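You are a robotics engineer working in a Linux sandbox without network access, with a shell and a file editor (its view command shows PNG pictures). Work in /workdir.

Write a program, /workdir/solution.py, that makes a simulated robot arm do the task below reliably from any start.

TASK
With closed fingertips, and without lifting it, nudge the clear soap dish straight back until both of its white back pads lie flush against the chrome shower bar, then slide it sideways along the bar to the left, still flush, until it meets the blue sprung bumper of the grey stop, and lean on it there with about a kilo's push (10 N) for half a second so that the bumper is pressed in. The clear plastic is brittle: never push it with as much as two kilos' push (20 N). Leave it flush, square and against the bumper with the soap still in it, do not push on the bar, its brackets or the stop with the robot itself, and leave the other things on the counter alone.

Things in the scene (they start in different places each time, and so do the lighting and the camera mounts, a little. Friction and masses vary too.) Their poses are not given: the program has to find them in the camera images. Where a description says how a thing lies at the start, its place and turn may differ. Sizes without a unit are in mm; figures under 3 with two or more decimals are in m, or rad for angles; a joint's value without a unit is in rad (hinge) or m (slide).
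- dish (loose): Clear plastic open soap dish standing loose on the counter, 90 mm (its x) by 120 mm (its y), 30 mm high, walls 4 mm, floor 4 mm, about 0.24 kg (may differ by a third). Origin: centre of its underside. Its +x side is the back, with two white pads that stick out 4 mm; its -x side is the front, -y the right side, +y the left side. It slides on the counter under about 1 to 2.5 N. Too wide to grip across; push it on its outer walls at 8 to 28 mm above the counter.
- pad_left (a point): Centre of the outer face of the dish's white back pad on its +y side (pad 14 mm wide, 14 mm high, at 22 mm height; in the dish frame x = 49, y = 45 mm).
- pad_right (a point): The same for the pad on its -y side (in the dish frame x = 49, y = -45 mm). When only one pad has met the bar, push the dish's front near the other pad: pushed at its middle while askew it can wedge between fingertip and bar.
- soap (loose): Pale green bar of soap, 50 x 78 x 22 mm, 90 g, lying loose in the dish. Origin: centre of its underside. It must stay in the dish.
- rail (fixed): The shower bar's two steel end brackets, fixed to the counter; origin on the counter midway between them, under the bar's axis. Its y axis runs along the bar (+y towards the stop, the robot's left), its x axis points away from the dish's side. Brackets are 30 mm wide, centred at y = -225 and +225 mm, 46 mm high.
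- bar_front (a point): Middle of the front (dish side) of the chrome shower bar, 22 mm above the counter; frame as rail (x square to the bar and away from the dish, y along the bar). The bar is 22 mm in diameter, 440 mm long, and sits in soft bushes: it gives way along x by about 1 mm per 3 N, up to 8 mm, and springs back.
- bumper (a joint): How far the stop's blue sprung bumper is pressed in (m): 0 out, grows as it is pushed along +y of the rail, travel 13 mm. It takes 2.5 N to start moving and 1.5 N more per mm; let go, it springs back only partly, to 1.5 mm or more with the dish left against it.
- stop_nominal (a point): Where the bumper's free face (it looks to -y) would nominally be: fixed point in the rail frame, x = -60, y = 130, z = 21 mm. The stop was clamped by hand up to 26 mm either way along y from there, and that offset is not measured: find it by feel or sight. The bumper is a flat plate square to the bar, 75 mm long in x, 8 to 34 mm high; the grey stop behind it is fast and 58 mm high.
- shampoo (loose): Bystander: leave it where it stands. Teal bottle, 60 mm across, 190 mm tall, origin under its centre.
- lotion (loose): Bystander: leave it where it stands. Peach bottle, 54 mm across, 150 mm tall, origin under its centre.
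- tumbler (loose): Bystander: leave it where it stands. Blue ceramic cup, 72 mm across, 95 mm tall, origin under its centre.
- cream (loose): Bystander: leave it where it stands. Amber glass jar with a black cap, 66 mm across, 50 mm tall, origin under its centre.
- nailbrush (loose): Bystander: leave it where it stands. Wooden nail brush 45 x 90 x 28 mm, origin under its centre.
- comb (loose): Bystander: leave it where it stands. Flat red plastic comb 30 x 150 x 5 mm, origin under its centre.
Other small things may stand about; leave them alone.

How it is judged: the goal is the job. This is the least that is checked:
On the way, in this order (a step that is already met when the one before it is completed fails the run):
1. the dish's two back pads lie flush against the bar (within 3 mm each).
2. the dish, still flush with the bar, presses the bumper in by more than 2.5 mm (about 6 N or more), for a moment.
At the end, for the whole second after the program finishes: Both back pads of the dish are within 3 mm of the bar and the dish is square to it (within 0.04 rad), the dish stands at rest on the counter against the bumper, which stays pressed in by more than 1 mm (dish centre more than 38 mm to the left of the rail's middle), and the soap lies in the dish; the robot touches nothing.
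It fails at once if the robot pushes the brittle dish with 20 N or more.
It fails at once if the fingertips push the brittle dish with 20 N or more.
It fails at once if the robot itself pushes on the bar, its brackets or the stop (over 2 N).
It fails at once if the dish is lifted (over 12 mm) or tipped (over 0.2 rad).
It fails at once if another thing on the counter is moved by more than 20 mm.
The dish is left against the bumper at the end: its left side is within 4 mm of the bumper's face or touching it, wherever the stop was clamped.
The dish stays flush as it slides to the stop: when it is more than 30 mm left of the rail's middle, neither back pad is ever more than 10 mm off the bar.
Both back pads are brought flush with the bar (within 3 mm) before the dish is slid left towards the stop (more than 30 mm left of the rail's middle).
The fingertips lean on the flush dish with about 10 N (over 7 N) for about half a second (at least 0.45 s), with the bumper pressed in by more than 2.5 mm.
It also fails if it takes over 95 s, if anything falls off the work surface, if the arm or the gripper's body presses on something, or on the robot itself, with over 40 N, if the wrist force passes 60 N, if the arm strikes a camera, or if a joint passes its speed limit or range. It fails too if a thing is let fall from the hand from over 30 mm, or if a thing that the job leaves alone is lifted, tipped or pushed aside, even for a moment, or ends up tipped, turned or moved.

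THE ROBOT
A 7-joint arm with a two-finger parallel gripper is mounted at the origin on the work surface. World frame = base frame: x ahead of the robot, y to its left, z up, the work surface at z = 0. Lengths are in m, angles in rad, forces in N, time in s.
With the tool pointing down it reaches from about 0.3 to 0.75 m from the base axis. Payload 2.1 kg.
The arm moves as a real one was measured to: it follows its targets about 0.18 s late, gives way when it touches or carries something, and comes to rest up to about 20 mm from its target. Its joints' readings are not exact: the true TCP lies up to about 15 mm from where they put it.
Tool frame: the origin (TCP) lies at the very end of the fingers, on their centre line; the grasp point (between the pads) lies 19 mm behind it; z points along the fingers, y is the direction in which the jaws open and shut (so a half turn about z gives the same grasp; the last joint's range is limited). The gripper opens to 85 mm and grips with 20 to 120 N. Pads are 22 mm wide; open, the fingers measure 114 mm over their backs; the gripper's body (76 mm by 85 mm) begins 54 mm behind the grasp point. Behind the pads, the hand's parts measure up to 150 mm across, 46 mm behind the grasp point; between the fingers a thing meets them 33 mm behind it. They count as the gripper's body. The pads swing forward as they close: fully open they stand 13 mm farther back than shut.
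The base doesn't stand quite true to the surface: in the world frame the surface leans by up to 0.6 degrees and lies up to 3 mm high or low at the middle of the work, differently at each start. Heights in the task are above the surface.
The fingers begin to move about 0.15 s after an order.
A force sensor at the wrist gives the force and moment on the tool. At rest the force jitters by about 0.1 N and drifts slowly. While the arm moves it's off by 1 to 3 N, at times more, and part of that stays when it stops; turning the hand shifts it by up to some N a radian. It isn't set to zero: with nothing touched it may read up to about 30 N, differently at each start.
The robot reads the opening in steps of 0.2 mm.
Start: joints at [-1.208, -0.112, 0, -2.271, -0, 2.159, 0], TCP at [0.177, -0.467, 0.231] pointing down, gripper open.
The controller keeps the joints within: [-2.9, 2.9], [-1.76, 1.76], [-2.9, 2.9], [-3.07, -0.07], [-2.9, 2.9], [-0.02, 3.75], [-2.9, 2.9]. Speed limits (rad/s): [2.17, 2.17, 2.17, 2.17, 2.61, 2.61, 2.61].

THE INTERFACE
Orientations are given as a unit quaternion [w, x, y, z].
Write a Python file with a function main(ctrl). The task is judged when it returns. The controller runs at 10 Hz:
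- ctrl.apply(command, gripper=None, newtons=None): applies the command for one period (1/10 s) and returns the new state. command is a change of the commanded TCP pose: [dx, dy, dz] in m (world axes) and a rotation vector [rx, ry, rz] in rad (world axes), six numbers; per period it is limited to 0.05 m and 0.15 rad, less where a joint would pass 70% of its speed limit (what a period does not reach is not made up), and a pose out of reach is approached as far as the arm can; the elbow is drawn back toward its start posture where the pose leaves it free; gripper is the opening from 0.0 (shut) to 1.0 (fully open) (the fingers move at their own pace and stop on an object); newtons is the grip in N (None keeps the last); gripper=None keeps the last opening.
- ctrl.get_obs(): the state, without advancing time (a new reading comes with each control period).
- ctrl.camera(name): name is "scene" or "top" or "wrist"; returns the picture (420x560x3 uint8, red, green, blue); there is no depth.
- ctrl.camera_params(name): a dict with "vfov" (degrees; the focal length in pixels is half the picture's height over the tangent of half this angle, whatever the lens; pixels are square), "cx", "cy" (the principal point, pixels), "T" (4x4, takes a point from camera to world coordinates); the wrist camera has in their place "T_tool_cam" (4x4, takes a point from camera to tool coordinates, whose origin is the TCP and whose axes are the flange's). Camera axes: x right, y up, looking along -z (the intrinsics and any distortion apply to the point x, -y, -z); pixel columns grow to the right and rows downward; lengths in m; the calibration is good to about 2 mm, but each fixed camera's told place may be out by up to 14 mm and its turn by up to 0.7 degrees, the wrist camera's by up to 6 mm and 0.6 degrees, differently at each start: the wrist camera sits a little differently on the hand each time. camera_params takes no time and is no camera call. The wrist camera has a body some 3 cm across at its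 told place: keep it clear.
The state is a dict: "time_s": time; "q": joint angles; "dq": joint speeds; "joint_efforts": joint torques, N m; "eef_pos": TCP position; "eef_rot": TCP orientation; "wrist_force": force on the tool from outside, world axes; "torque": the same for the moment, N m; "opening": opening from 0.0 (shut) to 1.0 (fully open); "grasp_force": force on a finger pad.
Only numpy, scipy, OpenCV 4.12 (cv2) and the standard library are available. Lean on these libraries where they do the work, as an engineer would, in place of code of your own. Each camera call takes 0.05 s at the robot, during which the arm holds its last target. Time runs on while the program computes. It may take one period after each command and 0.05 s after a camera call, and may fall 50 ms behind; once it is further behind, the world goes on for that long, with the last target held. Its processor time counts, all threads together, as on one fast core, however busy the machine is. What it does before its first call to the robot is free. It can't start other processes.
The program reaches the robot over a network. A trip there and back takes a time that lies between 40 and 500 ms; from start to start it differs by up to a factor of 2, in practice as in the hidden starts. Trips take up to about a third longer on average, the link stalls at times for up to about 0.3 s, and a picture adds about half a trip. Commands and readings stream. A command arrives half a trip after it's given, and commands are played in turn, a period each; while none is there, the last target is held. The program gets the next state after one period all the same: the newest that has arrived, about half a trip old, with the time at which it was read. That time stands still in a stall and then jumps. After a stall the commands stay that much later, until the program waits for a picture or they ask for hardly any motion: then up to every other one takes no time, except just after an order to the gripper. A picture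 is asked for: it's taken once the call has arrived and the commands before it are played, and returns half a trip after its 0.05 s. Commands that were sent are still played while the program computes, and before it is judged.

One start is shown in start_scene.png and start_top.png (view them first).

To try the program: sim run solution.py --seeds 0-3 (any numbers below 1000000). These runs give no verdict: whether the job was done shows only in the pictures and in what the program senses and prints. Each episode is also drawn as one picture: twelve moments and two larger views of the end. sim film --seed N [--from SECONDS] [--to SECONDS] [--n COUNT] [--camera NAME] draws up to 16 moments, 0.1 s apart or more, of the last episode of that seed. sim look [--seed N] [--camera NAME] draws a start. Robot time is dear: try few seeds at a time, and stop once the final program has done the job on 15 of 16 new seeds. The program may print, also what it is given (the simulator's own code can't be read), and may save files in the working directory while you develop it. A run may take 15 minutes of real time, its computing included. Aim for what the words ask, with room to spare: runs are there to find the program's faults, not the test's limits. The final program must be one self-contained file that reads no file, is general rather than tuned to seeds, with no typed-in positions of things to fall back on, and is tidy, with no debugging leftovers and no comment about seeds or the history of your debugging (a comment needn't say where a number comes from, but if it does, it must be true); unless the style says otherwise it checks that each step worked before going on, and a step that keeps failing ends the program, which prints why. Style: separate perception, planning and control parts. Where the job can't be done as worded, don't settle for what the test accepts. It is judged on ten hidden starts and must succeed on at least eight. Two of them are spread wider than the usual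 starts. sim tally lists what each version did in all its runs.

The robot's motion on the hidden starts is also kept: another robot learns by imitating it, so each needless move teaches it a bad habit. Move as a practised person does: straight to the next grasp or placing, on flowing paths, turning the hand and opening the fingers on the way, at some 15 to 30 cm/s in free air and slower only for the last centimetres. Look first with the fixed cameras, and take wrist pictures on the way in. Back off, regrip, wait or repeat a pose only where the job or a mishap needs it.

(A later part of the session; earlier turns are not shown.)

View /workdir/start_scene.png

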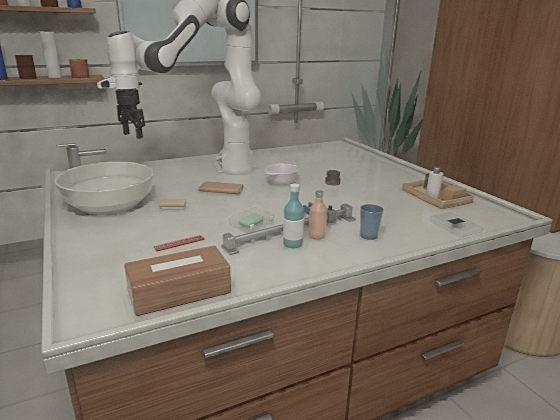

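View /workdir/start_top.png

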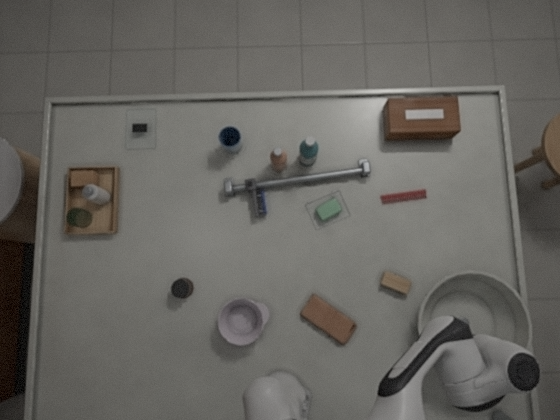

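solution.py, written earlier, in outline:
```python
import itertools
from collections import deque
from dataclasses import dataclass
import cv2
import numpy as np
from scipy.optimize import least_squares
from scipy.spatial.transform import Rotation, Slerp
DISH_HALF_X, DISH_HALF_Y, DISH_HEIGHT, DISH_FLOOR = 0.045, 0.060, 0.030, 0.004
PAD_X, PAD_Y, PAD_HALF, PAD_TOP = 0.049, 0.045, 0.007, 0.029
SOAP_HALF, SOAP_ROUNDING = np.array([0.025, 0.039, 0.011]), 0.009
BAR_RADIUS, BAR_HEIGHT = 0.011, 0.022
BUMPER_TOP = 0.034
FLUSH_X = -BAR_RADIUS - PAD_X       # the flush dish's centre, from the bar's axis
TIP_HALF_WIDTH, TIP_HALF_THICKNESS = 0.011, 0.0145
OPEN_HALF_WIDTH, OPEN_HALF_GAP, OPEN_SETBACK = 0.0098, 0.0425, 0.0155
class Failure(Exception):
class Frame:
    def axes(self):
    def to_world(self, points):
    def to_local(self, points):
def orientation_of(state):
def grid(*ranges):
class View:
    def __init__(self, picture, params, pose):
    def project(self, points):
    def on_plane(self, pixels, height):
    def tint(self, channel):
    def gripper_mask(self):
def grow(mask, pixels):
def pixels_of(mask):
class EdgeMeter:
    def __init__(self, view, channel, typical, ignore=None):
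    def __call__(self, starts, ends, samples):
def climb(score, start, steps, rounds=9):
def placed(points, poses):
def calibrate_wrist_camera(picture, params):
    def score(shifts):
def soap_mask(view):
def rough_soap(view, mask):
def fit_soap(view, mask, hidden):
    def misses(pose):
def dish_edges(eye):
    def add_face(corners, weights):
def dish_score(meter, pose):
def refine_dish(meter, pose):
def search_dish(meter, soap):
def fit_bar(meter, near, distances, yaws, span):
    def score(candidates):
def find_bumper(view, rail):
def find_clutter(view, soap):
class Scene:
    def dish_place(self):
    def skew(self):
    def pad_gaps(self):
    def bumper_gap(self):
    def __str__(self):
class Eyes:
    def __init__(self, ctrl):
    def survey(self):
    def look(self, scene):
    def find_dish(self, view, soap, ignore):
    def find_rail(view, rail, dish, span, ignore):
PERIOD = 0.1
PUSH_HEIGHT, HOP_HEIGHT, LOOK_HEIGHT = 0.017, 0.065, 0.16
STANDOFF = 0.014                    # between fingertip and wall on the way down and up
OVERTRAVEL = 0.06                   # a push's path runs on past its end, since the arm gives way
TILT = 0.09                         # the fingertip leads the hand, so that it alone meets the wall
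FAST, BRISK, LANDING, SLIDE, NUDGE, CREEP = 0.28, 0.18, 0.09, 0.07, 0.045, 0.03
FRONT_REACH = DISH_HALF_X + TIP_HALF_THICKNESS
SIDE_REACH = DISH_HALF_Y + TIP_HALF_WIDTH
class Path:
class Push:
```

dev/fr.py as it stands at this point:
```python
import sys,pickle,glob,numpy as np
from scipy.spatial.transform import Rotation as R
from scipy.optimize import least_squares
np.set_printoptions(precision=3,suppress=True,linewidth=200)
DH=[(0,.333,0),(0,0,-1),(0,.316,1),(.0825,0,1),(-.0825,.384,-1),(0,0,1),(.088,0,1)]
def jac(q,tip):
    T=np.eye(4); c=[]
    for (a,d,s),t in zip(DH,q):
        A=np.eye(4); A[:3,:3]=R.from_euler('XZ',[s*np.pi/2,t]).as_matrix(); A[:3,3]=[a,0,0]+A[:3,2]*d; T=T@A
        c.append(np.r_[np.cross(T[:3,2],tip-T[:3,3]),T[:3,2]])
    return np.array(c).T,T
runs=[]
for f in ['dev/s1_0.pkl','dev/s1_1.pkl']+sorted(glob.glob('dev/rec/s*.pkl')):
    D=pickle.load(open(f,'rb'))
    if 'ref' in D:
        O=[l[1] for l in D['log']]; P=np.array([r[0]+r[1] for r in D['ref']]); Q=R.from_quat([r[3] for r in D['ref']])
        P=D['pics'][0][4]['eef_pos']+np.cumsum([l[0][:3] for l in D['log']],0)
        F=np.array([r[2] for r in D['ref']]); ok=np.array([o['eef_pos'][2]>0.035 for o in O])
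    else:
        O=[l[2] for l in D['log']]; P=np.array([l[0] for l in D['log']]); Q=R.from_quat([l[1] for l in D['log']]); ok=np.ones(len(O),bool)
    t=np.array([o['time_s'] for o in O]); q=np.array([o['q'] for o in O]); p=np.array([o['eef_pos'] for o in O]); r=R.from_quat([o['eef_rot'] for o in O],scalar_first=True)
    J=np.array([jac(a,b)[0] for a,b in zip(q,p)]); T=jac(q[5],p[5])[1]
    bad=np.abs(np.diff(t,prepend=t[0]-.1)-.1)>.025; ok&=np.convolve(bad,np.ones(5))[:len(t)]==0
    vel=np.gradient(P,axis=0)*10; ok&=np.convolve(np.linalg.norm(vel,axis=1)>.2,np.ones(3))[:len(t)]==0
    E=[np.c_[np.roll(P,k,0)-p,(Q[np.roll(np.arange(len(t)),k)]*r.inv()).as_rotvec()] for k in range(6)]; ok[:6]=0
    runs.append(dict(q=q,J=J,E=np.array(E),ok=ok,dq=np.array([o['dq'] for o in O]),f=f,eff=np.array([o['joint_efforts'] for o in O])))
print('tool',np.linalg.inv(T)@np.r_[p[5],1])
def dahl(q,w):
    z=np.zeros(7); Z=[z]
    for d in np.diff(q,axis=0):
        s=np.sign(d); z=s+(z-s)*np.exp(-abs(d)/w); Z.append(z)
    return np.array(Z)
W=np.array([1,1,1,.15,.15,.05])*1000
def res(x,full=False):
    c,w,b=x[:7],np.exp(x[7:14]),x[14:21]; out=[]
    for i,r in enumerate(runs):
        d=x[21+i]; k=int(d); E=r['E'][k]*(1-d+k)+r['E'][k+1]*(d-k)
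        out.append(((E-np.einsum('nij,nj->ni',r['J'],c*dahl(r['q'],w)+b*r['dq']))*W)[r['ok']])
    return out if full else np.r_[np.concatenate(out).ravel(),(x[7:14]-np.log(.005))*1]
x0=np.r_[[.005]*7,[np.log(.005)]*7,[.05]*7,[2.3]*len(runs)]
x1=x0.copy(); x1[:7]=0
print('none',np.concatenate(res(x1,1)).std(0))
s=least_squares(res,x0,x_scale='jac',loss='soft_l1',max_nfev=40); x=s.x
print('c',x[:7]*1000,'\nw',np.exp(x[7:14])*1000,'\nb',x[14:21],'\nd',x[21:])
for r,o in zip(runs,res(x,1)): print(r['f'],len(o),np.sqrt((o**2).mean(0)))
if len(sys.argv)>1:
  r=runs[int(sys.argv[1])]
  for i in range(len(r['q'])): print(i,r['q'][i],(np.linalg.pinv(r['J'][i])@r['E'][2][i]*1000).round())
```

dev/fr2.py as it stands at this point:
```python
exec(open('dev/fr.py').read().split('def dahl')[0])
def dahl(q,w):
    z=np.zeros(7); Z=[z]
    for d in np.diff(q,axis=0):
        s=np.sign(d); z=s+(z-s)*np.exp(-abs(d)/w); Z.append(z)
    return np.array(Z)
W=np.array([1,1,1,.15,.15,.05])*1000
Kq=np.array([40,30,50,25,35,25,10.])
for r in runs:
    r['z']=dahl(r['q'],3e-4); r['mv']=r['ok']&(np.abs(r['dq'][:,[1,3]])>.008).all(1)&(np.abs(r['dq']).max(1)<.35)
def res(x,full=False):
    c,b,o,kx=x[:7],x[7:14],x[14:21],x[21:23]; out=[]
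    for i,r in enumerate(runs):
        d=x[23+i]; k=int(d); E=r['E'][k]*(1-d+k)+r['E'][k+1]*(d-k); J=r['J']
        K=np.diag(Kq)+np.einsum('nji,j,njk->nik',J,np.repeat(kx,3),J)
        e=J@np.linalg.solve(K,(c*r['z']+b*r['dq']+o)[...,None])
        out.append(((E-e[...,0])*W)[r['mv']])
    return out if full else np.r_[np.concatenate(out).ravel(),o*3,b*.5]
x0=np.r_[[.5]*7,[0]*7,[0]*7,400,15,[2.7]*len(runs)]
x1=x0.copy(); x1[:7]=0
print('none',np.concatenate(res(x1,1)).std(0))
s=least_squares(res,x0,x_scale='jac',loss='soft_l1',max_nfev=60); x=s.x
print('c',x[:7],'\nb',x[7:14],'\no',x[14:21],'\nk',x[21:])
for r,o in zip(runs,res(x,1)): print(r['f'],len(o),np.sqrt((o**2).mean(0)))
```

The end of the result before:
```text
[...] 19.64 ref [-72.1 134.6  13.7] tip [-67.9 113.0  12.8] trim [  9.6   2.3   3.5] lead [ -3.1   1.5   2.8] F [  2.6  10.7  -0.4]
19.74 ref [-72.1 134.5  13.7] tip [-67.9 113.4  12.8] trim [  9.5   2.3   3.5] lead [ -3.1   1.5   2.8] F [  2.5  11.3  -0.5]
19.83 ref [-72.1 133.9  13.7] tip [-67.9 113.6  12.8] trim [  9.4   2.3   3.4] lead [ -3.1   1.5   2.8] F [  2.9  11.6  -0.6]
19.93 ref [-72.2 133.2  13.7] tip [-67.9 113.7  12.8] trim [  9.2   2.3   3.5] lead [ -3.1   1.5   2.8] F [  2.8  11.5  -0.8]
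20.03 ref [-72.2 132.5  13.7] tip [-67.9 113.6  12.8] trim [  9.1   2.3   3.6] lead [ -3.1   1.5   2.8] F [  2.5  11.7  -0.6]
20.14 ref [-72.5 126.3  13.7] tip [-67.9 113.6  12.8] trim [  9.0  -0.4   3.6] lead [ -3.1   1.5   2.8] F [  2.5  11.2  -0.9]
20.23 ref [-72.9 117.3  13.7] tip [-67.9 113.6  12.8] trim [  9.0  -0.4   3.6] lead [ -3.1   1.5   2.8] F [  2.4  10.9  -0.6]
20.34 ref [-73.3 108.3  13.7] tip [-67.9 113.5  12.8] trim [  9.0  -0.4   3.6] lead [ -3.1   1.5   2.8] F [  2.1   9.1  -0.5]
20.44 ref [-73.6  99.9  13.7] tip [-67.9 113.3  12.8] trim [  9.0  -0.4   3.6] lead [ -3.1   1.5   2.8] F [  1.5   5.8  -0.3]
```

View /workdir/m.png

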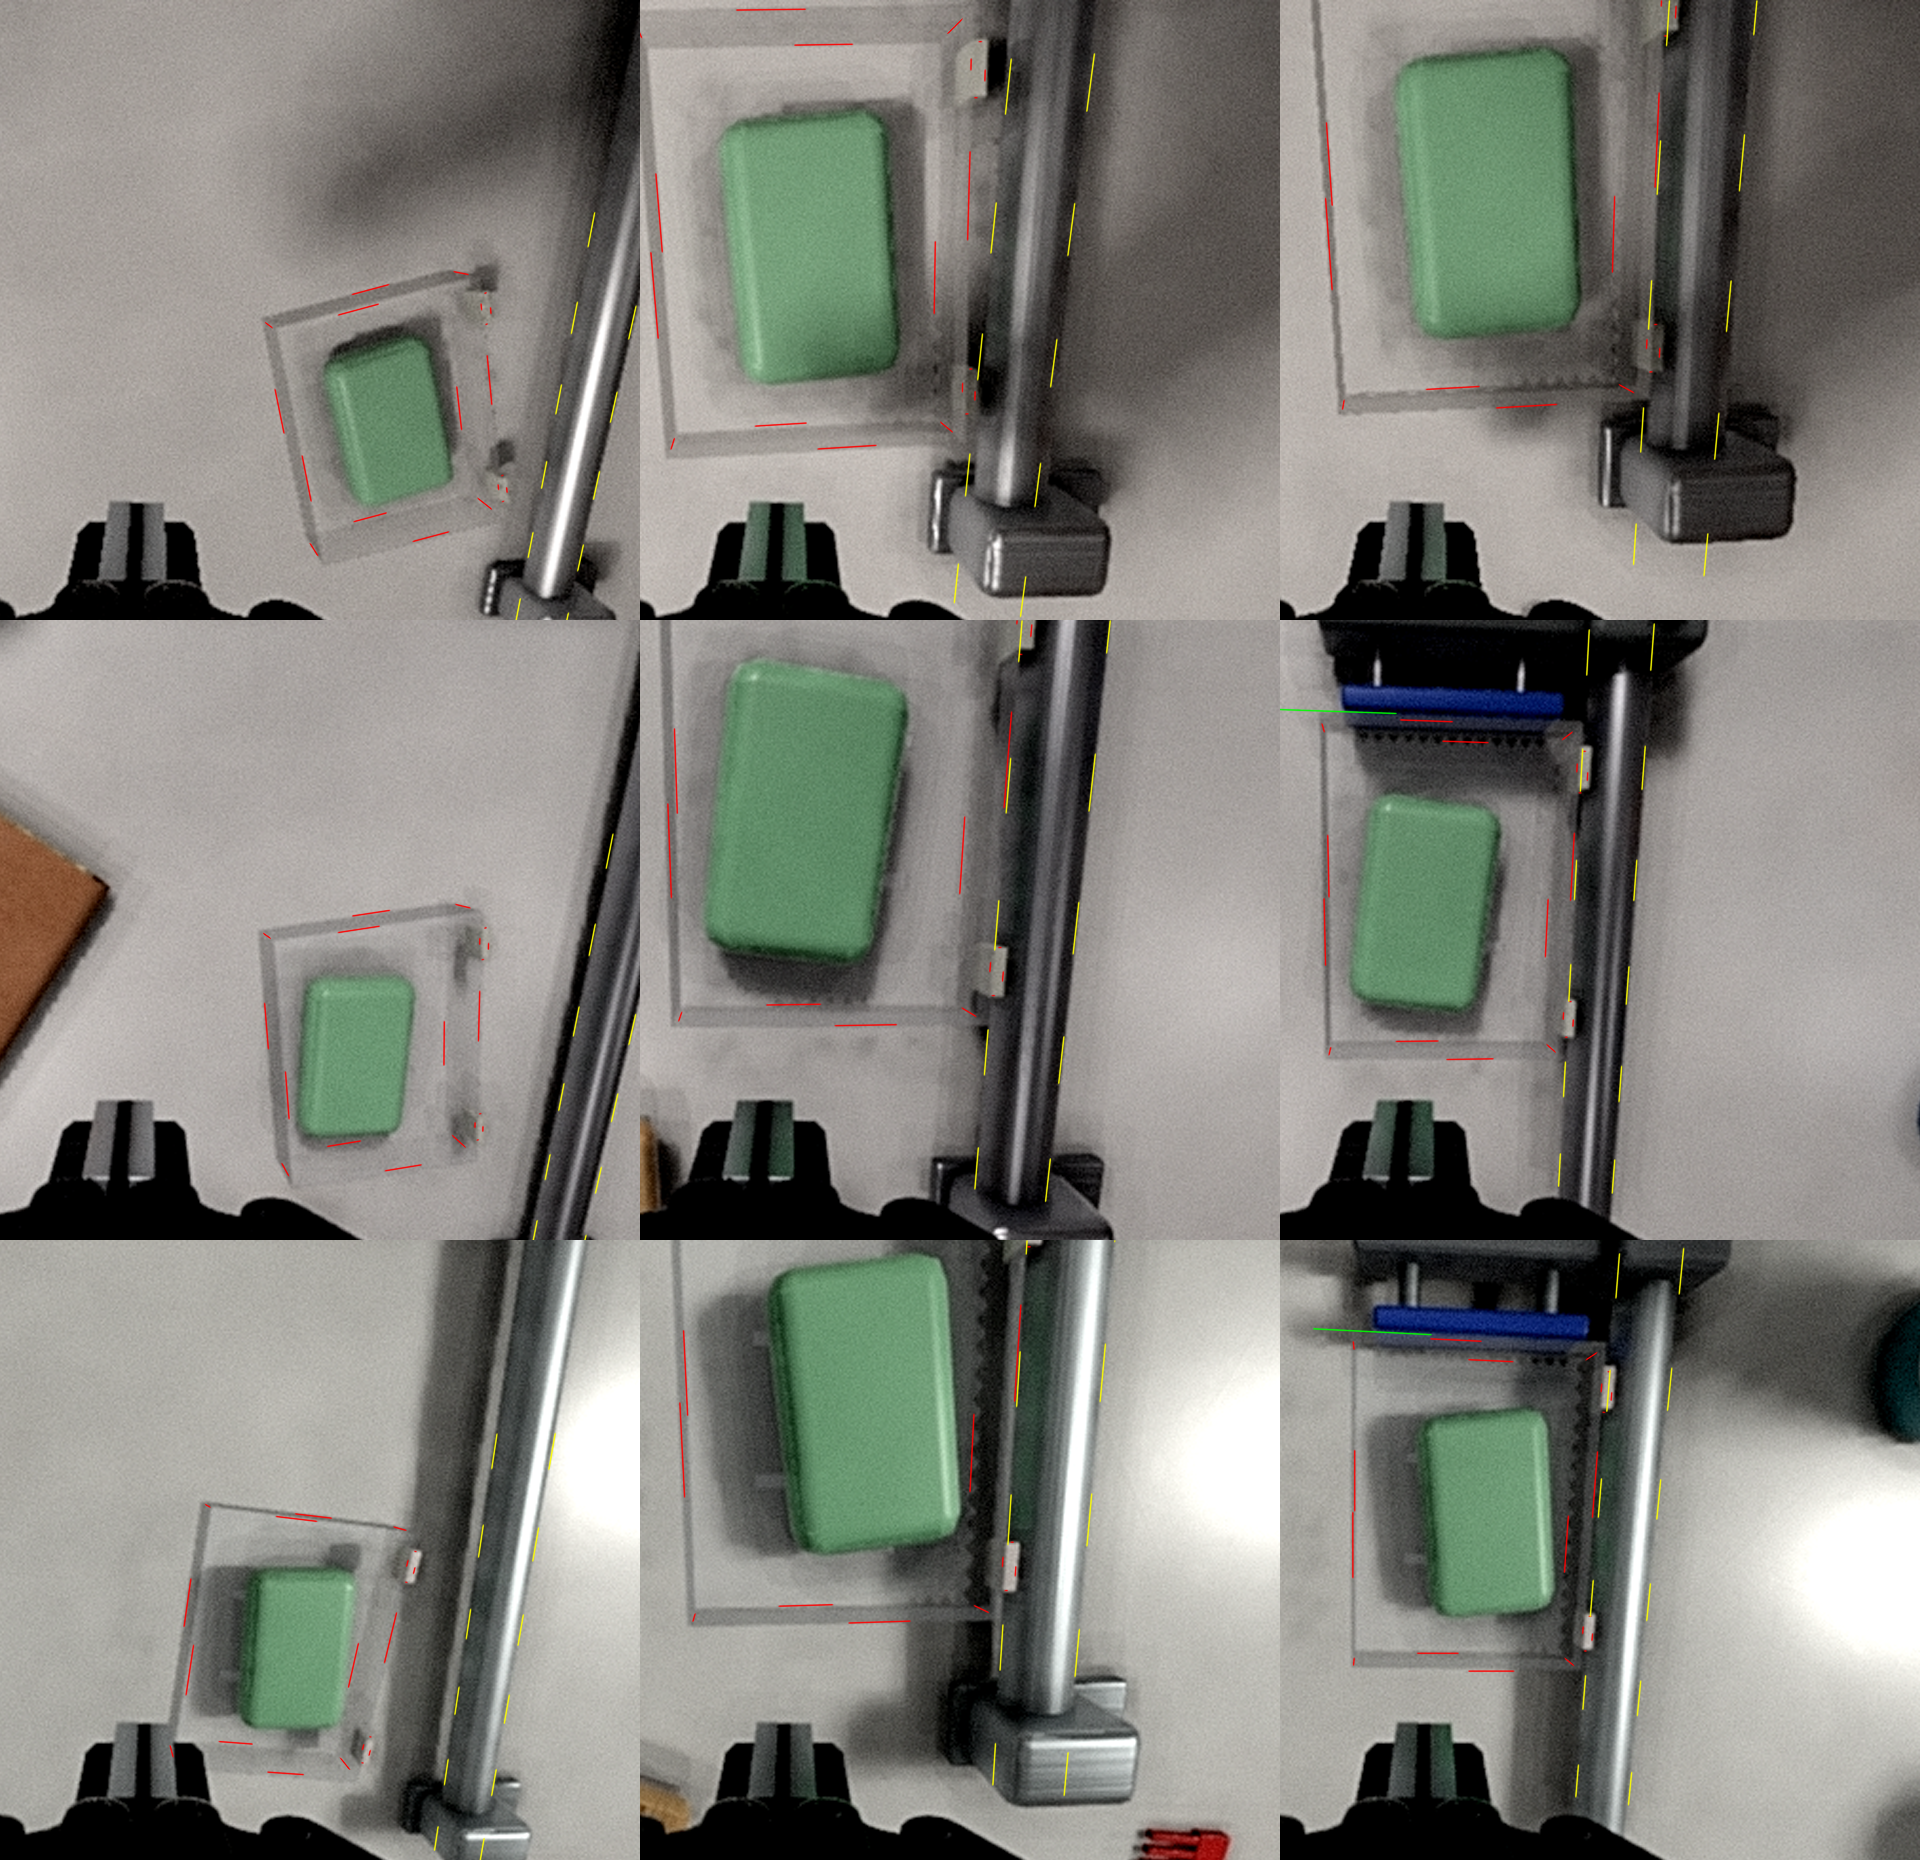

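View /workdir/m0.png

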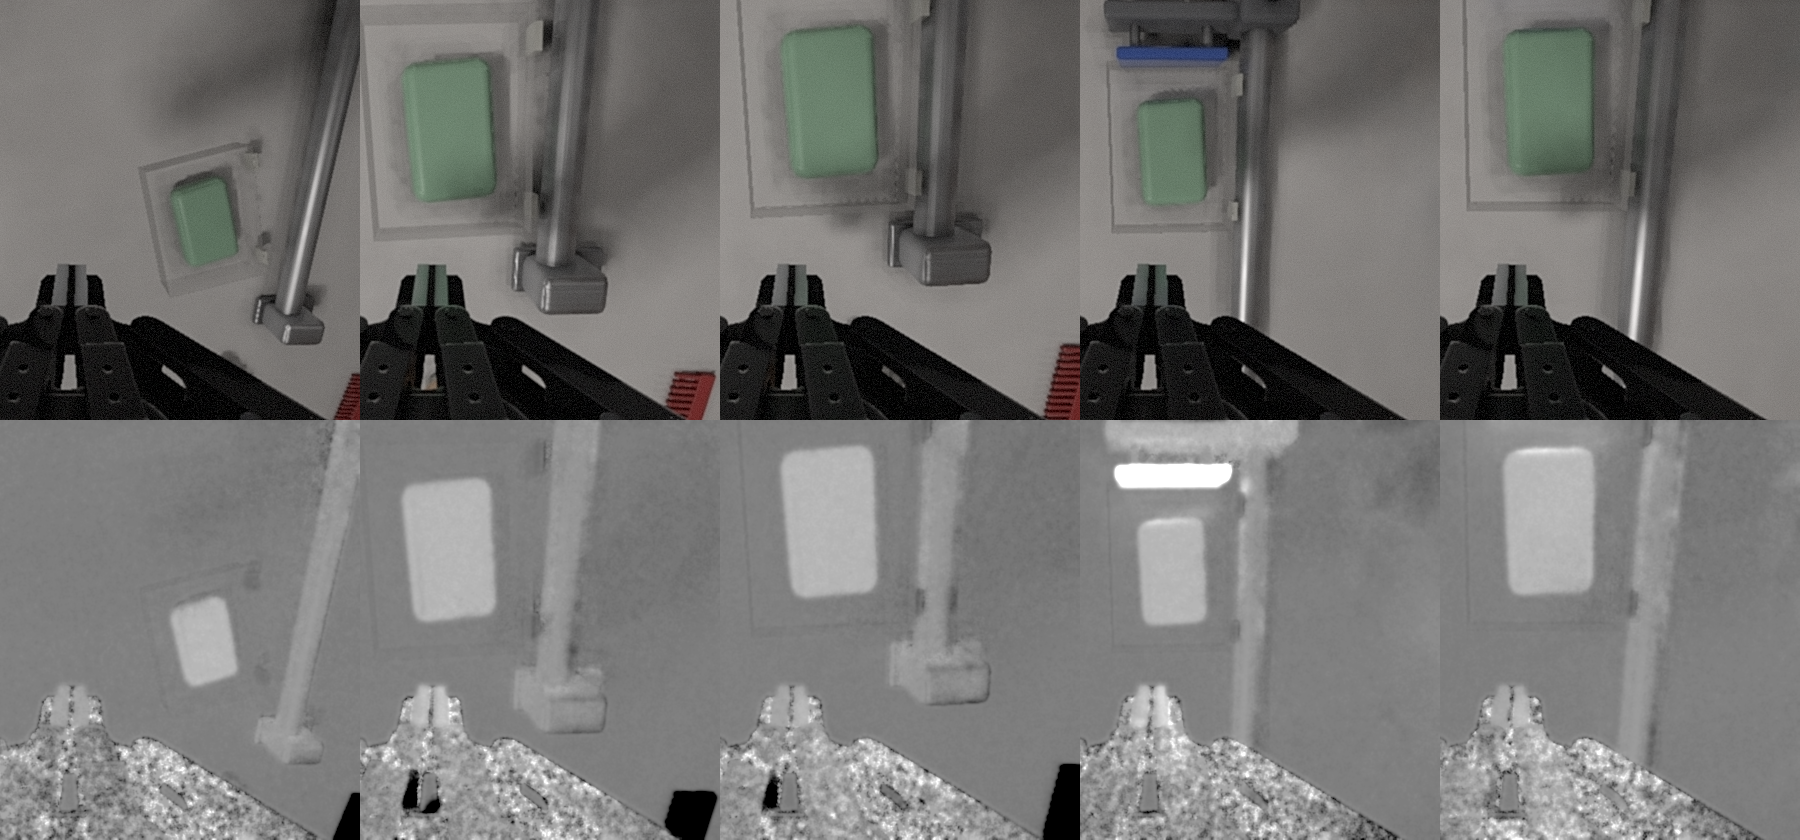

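```bash
cd /workdir; cat > dev/ev.py <<'E'
import sys,pickle,time,glob,io,contextlib,re; sys.path.insert(0,'.')
import solution as S
from solution import *
np.set_printoptions(precision=1,suppress=True,linewidth=220)
cases=[]
for f in sorted(glob.glob('dev/rec/s*.pkl')):
    seed=int(re.findall(r'\d+',f)[0]); D=pickle.load(open(f,'rb'))
    class C:
        i=-1
        def camera_params(s,n): return D['par'][n]
        def camera(s,n): s.i+=1; return D['pics'][s.i][2]
        def get_obs(s): return D['pics'][s.i][4]
    with contextlib.redirect_stdout(io.StringIO()):
        c=C(); e=Eyes(c); sc=e.survey(); top=sc; L=[]
        while c.i+1<len(D['pics']):
            sc=e.look(sc)
            o=c.get_obs(); T=np.eye(4); T[:3,:3]=orientation_of(o).as_matrix(); T[:3,3]=o['eef_pos']; v=View(D['pics'][c.i][2],e.params,T@e.mount)
            L.append(dict(seed=seed,k=c.i-2,v=v,sc=sc,hid=grow(v.gripper_mask(),4),touch={0:10.4,1:8.1,5:7.8,21:10.6}.get(seed),top=top,flush=c.i>2 and (seed,c.i) not in ((11,3),(0,4))))
    for l in L: l['yaw']=np.mean([m['sc'].dish.yaw for m in L if m['flush']] or [np.nan])
    cases+=L
pickle.dump(cases,open('dev/cases.pkl','wb'))
for c in cases:
    v,sc=c['v'],c['sc']; m=EdgeMeter(v,np.log(v.grey),.03,c['hid']|grow(soap_mask(v),4)); p=np.r_[sc.dish.origin,sc.dish.yaw]
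    p2,q=climb(dish_score(m,p),p,[.0008,.0008,.002,.01],12)
    print(c['seed'],c['k'],'soap z %.1f dish z %.1f'%(p[2]*1000,p2[2]*1000),'touch',c['touch'],'dish yaw %.3f bar %.3f top %.3f'%(p[3]-c['yaw'],sc.rail.yaw-c['yaw'],c['top'].rail.yaw-c['yaw']))
E
python3 dev/ev.py
cat > dev/fr4.py <<'E'
src=open('dev/fr.py').read().split('def dahl')[0].replace("ok=np.array([o['eef_pos'][2]>0.035 for o in O])","ok=(np.linalg.norm(F,axis=1)<3.2)&(np.arange(len(O))<D.get('end',999))").replace("f=f,","f=f,F=F*(p[:,2:]<.035) if 'ref' in D else p*0,")
exec(src)
runs=[r for r in runs if not r['f'].endswith('s0.pkl')]
def dahl(q,w):
    z=np.zeros(7); Z=[z]
    for d in np.diff(q,axis=0):
        s=np.sign(d); z=s+(z-s)*np.exp(-abs(d)/w); Z.append(z)
    return np.array(Z)
W=np.array([1,1,1,.1,.1,.05])*1000
Kq=np.array([40,30,50,25,35,25,10.])
for r in runs:
    r['z']=dahl(r['q'],5e-4); r['mv']=r['ok']&(np.abs(r['dq'][:,[1,3]])>.008).all(1)&(np.abs(r['dq']).max(1)<.3)
    r['mv']&=np.linalg.norm(np.gradient(r['dq'],axis=0),axis=1)<.08
def res(x,full=False):
    c,b,o,kx=x[:7],x[7:14],x[14:21],x[21:23]; out=[]
    for i,r in enumerate(runs):
        d=np.clip(x[23+i],1,4); k=int(d); E=r['E'][k]*(1-d+k)+r['E'][k+1]*(d-k); J=r['J']
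        K=np.diag(Kq)+np.einsum('nji,j,njk->nik',J,np.repeat(kx,3),J)
        e=J@np.linalg.solve(K,(c*r['z']+b*r['dq']+o+np.einsum('nji,nj->ni',J[:,:3],r['F']))[...,None])
        out.append(((E-e[...,0])*W)[r['mv']])
    return out if full else np.r_[np.concatenate(out).ravel(),o*np.array([30,1,30,1,30,1,30]),b*.5]
x0=np.r_[[.5]*7,[0]*7,[0]*7,200,5,[2.3]*len(runs)]
s=least_squares(res,x0,x_scale=np.r_[[.1]*7,[1]*7,[.1]*7,30,2,[.1]*len(runs)],loss='soft_l1',max_nfev=40); x=s.x
print('c',x[:7],'\nb',x[7:14],'\no',x[14:21],'\nk',x[21:])
for r,o in zip(runs,res(x,1)): print(r['f'],len(o),'mean',o.mean(0)[:3].round(1),'sd',o.std(0)[:3].round(1))
E
python3 dev/fr4.py
```

```text
0 0 soap z 8.1 dish z 10.8 touch 10.4 dish yaw 0.026 bar 0.005 top -0.015
0 1 soap z 6.5 dish z 8.5 touch 10.4 dish yaw 0.000 bar 0.002 top -0.015
0 2 soap z 9.1 dish z 7.2 touch 10.4 dish yaw -0.011 bar -0.000 top -0.015
1 0 soap z 6.6 dish z 9.3 touch 8.1 dish yaw 0.026 bar 0.008 top -0.018
1 1 soap z 4.2 dish z 6.5 touch 8.1 dish yaw -0.002 bar 0.003 top -0.018
1 2 soap z 5.0 dish z 2.7 touch 8.1 dish yaw 0.002 bar -0.002 top -0.018
11 0 soap z 4.8 dish z 7.8 touch None dish yaw 0.271 bar 0.025 top -0.005
11 1 soap z 1.5 dish z 3.5 touch None dish yaw 0.049 bar -0.024 top -0.005
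11 2 soap z 1.5 dish z 3.7 touch None dish yaw 0.002 bar -0.019 top -0.005
11 3 soap z 0.6 dish z 0.4 touch None dish yaw -0.001 bar 0.023 top -0.005
11 4 soap z 0.2 dish z 1.5 touch None dish yaw -0.001 bar 0.005 top -0.005
11 5 soap z 0.6 dish z 1.3 touch None dish yaw 0.000 bar 0.006 top -0.005
17 0 soap z 4.4 dish z 8.8 touch None dish yaw 0.140 bar 0.020 top -0.016
17 1 soap z 3.5 dish z 6.8 touch None dish yaw 0.002 bar -0.002 top -0.016
17 2 soap z 5.0 dish z 5.3 touch None dish yaw -0.002 bar -0.001 top -0.016
21 0 soap z 11.1 dish z 13.7 touch 10.6 dish yaw 0.268 bar 0.005 top -0.031
21 1 soap z 9.2 dish z 9.8 touch 10.6 dish yaw -0.006 bar 0.011 top -0.031
21 2 soap z 9.5 dish z 5.1 touch 10.6 dish yaw 0.006 bar -0.005 top -0.031
27 0 soap z 4.7 dish z 9.8 touch None dish yaw -0.124 bar 0.003 top -0.018
27 1 soap z 6.3 dish z 9.2 touch None dish yaw 0.002 bar 0.005 top -0.018
27 2 soap z 8.2 dish z 7.1 touch None dish yaw -0.002 bar -0.004 top -0.018
5 0 soap z 6.1 dish z 7.8 touch 7.8 dish yaw -0.281 bar -0.008 top -0.019
5 1 soap z 3.7 dish z 7.0 touch 7.8 dish yaw 0.002 bar -0.013 top -0.019
5 2 soap z 8.5 dish z 6.2 touch 7.8 dish yaw -0.002 bar -0.007 top -0.019
9 0 soap z 6.0 dish z 8.6 touch None dish yaw -0.284 bar 0.008 top -0.021
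9 1 soap z 4.4 dish z 6.3 touch None dish yaw 0.002 bar 0.005 top -0.021
9 2 soap z 5.8 dish z 4.6 touch None dish yaw -0.002 bar -0.001 top -0.021
tool [ 0.   -0.    0.28  1.  ]
c [0.496 0.936 0.483 1.183 0.897 0.468 0.408] 
b [ 0.176  4.316  3.28   0.187 -0.642 -2.79   0.465] 
o [ 0.014 -1.412  0.22   1.147  0.196  0.329  0.015] 
k [439.946  14.444   2.583   2.686   2.614   3.432   2.645   2.441   2.841   2.632   2.68 ]
dev/s1_0.pkl 18 mean [-0.2 -0.3 -0.8] sd [0.8 0.9 0.5]
dev/s1_1.pkl 44 mean [-1.1  0.3 -0.5] sd [1.  1.9 0.5]
dev/rec/s1.pkl 32 mean [ 0.3  0.8 -0. ] sd [1.2 1.1 0.8]
dev/rec/s11.pkl 53 mean [-0.3  0.4 -0.3] sd [2.6 1.5 1.3]
dev/rec/s17.pkl 38 mean [-0.4 -0.2  0. ] sd [1.8 0.9 1.1]
dev/rec/s21.pkl 29 mean [0.5 0.7 0.7] sd [1.8 1.3 0.9]
dev/rec/s27.pkl 42 mean [ 0.5 -0.3  0.6] sd [1.5 0.8 0.7]
dev/rec/s5.pkl 30 mean [1.4 0.1 0.6] sd [1.5 1.2 0.8]
dev/rec/s9.pkl 35 mean [ 0.  -0.4 -0.1] sd [1.  1.3 0.8]
```

```bash
cd /workdir; cat > dev/ev2.py <<'E'
import sys,pickle; sys.path.insert(0,'.')
from solution import *
np.set_printoptions(precision=1,suppress=True,linewidth=250)
cases=pickle.load(open('dev/cases.pkl','rb'))
def fit(ms,near,ds,ys,span):
    v=ms[0][0].view
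    def score(c):
        d,yaw=c.T; away=np.stack([np.cos(yaw),np.sin(yaw),0*yaw],1); al=np.cross([0,0,1],away); ax=near+[0,0,.022]+d[:,None]*away
        fl=np.cross(al,v.position-ax); fl*=.011/np.linalg.norm(fl,axis=1,keepdims=True); r,l=(ax+y*al for y in span)
        a,b=np.stack([r+fl,l-fl],1),np.stack([l+fl,r-fl],1)
        return sum(m(a,b,100)@w for m,w in ms)
    c=grid(ds,ys); return climb(score,c[score(c).argmax()],[ds[1]-ds[0],ys[1]-ys[0]])
def hp(a,s): return a-cv2.GaussianBlur(a,(0,0),s)
for name,mk in {
 'joint':lambda v,h:[(EdgeMeter(v,v.colour[...,0]-v.colour[...,2],.02,h),[1,.5]),(EdgeMeter(v,np.log(v.grey),.1,h),[.7,.3])],
 'joint.03':lambda v,h:[(EdgeMeter(v,v.colour[...,0]-v.colour[...,2],.01,h),[1,.5]),(EdgeMeter(v,np.log(v.grey),.03,h),[.7,.3])],
 'hp':lambda v,h:[(EdgeMeter(v,v.colour[...,0]-v.colour[...,2],.01,h),[1,.5]),(EdgeMeter(v,hp(np.log(v.grey),3),.02,h),[.7,.3])],
 'hp far':lambda v,h:[(EdgeMeter(v,v.colour[...,0]-v.colour[...,2],.01,h),[1,1]),(EdgeMeter(v,hp(np.log(v.grey),3),.02,h),[1,0])],
 'hp eq':lambda v,h:[(EdgeMeter(v,v.colour[...,0]-v.colour[...,2],.01,h),[1,1]),(EdgeMeter(v,hp(np.log(v.grey),3),.02,h),[.7,.7])],
 'hp2':lambda v,h:[(EdgeMeter(v,v.colour[...,0]-v.colour[...,2],.01,h),[1,1]),(EdgeMeter(v,hp(np.log(v.grey),2),.01,h),[.7,.3])],
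 }.items():
  for dz in (0,.001):
    Y=[];G=[];Q=[]
    for c in cases:
        v,sc=c['v'],c['sc']; p=np.r_[sc.dish.origin,sc.dish.yaw]
        if dz: m=EdgeMeter(v,np.log(v.grey),.03,c['hid']|grow(soap_mask(v),4)); p,_=climb(dish_score(m,p),p,[.0008,.0008,dz,.01])
        d=-sc.dish_place[0]; (dd,yaw),q=fit(mk(v,c['hid']),p[:3],d+np.linspace(-.03,.03,61),c['yaw']+np.linspace(-.06,.06,17),(sc.bumper_y-.3,sc.bumper_y-.012))
        Y.append((yaw-c['yaw'])*1000); Q.append(q)
        if c['flush']: G.append(dd*1000-60)
    print(name,dz,'yaw sd %.1f'%np.sqrt(np.mean(np.square(Y))),'gap %.1f sd %.1f'%(np.mean(G),np.std(G)),'qmin %.2f'%min(Q),np.round(Y).astype(int)); print('      ',np.array(G))
E
python3 dev/ev2.py
```

```text
joint 0 yaw sd 8.4 gap 0.7 sd 0.8 qmin 0.12 [  0   2 -11   8   7  -6  13  11  14   6   3   4   6 -10   0  -8   4 -19   3   6  -1  -9 -15 -11   4  -2  -5]
       [ 0.3  0.6  0.9  1.6  1.6  1.9  2.1  0.8  0.3 -0.7  0.3  1.2  1.3  1.  -0.7  0.5 -0.4]
joint 0.001 yaw sd 8.3 gap 0.3 sd 0.9 qmin 0.11 [  1   1 -11   8   0  -5  15  -8  17   6  -1   5   6  -9   1  -8   4 -18   1   1  -2  -9 -15 -12   4   1  -5]
       [-0.6 -0.   1.1  0.9  1.6  1.4  1.8 -0.7  0.1 -1.   0.6 -0.5  1.8 -0.7 -0.2 -0.7  0. ]
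joint.03 0 yaw sd 8.9 gap 0.6 sd 0.9 qmin 0.19 [  1   3 -10   8   8  -9  14 -13  11   6  -5   4   6 -15   4  -8   5 -21   2   5  -2  -9 -14 -10   4   2  -5]
       [ 0.1  0.4  1.2  1.3  1.7  2.   2.2  0.8 -0.4 -0.7  0.5  1.2  1.3  0.9 -1.1  0.1 -0.7]
joint.03 0.001 yaw sd 8.5 gap 0.2 sd 1.1 qmin 0.19 [  0   2 -10   7   7 -10  15  -7  18   6  -3   4   7  -9   3  -7   4 -19   2   2  -2  -9 -13 -11   4   3  -4]
       [-0.7 -0.4  1.4  1.1  1.6  1.3  1.9 -1.  -0.5 -1.1  0.6 -0.6  1.7 -0.9 -0.5 -0.9 -0.2]
hp 0 yaw sd 8.2 gap 0.5 sd 0.7 qmin 0.19 [  1   2  -8   7   6  -1  14  22  12  -3   1  -8   2 -10  -1  -1   4 -18   3   3   1  -7 -11  -9   5   4  -3]
       [ 0.4  0.6  0.3  1.5  1.2  1.8  1.6  0.7  0.2 -0.6  0.1  1.   0.6  1.1 -0.8  0.3 -0.6]
hp 0.001 yaw sd 7.6 gap 0.0 sd 0.8 qmin 0.18 [  1   2  -7   7   5   3  14  14  17  -3   0  -8   6  -8  -1   0   4 -15   2  -1   1  -7 -10 -10   5   3  -5]
       [-0.6 -0.3  0.3  0.8  1.2  1.2  1.2 -0.9  0.  -1.   0.2 -0.7  1.  -0.6 -0.4 -0.8 -0. ]
hp far 0 yaw sd 9.1 gap 0.9 sd 0.9 qmin 0.21 [  0   2 -10   9   7   3  13  20  14   4   3   0  -2  -6 -16  -6   3 -22   3 -11  -2  -7  -9  -9   4   3   1]
       [ 0.4  0.6  0.1  1.8  1.9  2.2  2.3  0.8  1.4 -0.6  0.8  0.9  1.2  1.  -0.9  0.5  0.9]
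hp far 0.001 yaw sd 9.4 gap 0.4 sd 1.0 qmin 0.20 [  1   2  -9   9   7   3  13  17  25   5   4  -1  -2  -7 -16  -7   3 -20   3   2  -4  -7  -5 -10   4   5  -5]
       [-0.5 -0.4  0.5  1.1  1.9  1.5  2.  -0.6  1.2 -0.9  0.9 -0.5  1.7 -0.7 -0.4 -0.5  0.3]
hp eq 0 yaw sd 9.0 gap 0.7 sd 0.7 qmin 0.27 [  1 -10  -6   6   5  -6  16 -20  14  -3  -1  -7   2 -14   5  -1   5 -18   1   0   1  -7 -16  -9   5   4  -5]
       [ 1.1  0.6  0.7  1.6  1.3  1.8  1.6  0.9  0.5 -0.6  0.2  1.   0.6  1.2 -0.8  0.2 -0.4]
hp eq 0.001 yaw sd 9.5 gap 0.2 sd 0.7 qmin 0.26 [  1 -11  -8   6   2  -5  14 -16  16  -3  -1  -7   4 -11   4  -1   5 -15   1  -2   2  -8 -28  -9   6   3  -5]
       [ 0.4 -0.1  0.8  0.8  1.2  1.3  1.3 -0.7  0.3 -0.9  0.2 -0.7  1.   0.2 -0.4 -0.8  0.1]
hp2 0 yaw sd 8.8 gap 0.7 sd 0.7 qmin 0.23 [  1  -8  -8   7   6  -3  14  22  14  -3   3  -5  -1  -6   2  -1  18 -18   1   0   1  -6  -9  -8   5   3  -4]
       [ 1.1  0.6  0.5  1.7  1.2  1.9  1.7  0.7  0.5  0.   0.2  1.   0.5  1.1 -0.9  0.5 -0.4]
hp2 0.001 yaw sd 8.4 gap 0.3 sd 0.8 qmin 0.22 [  2  -9  -8   7   1  -4  14  18  18  -4   2  -7   4 -10 -14  -2   4 -15   1   2   1  -6  -6  -9   5   3  -4]
       [ 0.3 -0.1  0.8  0.9  1.3  1.4  1.4 -0.7  1.3 -0.8  0.3 -0.6  0.9 -0.6 -0.3 -0.7  0. ]
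```

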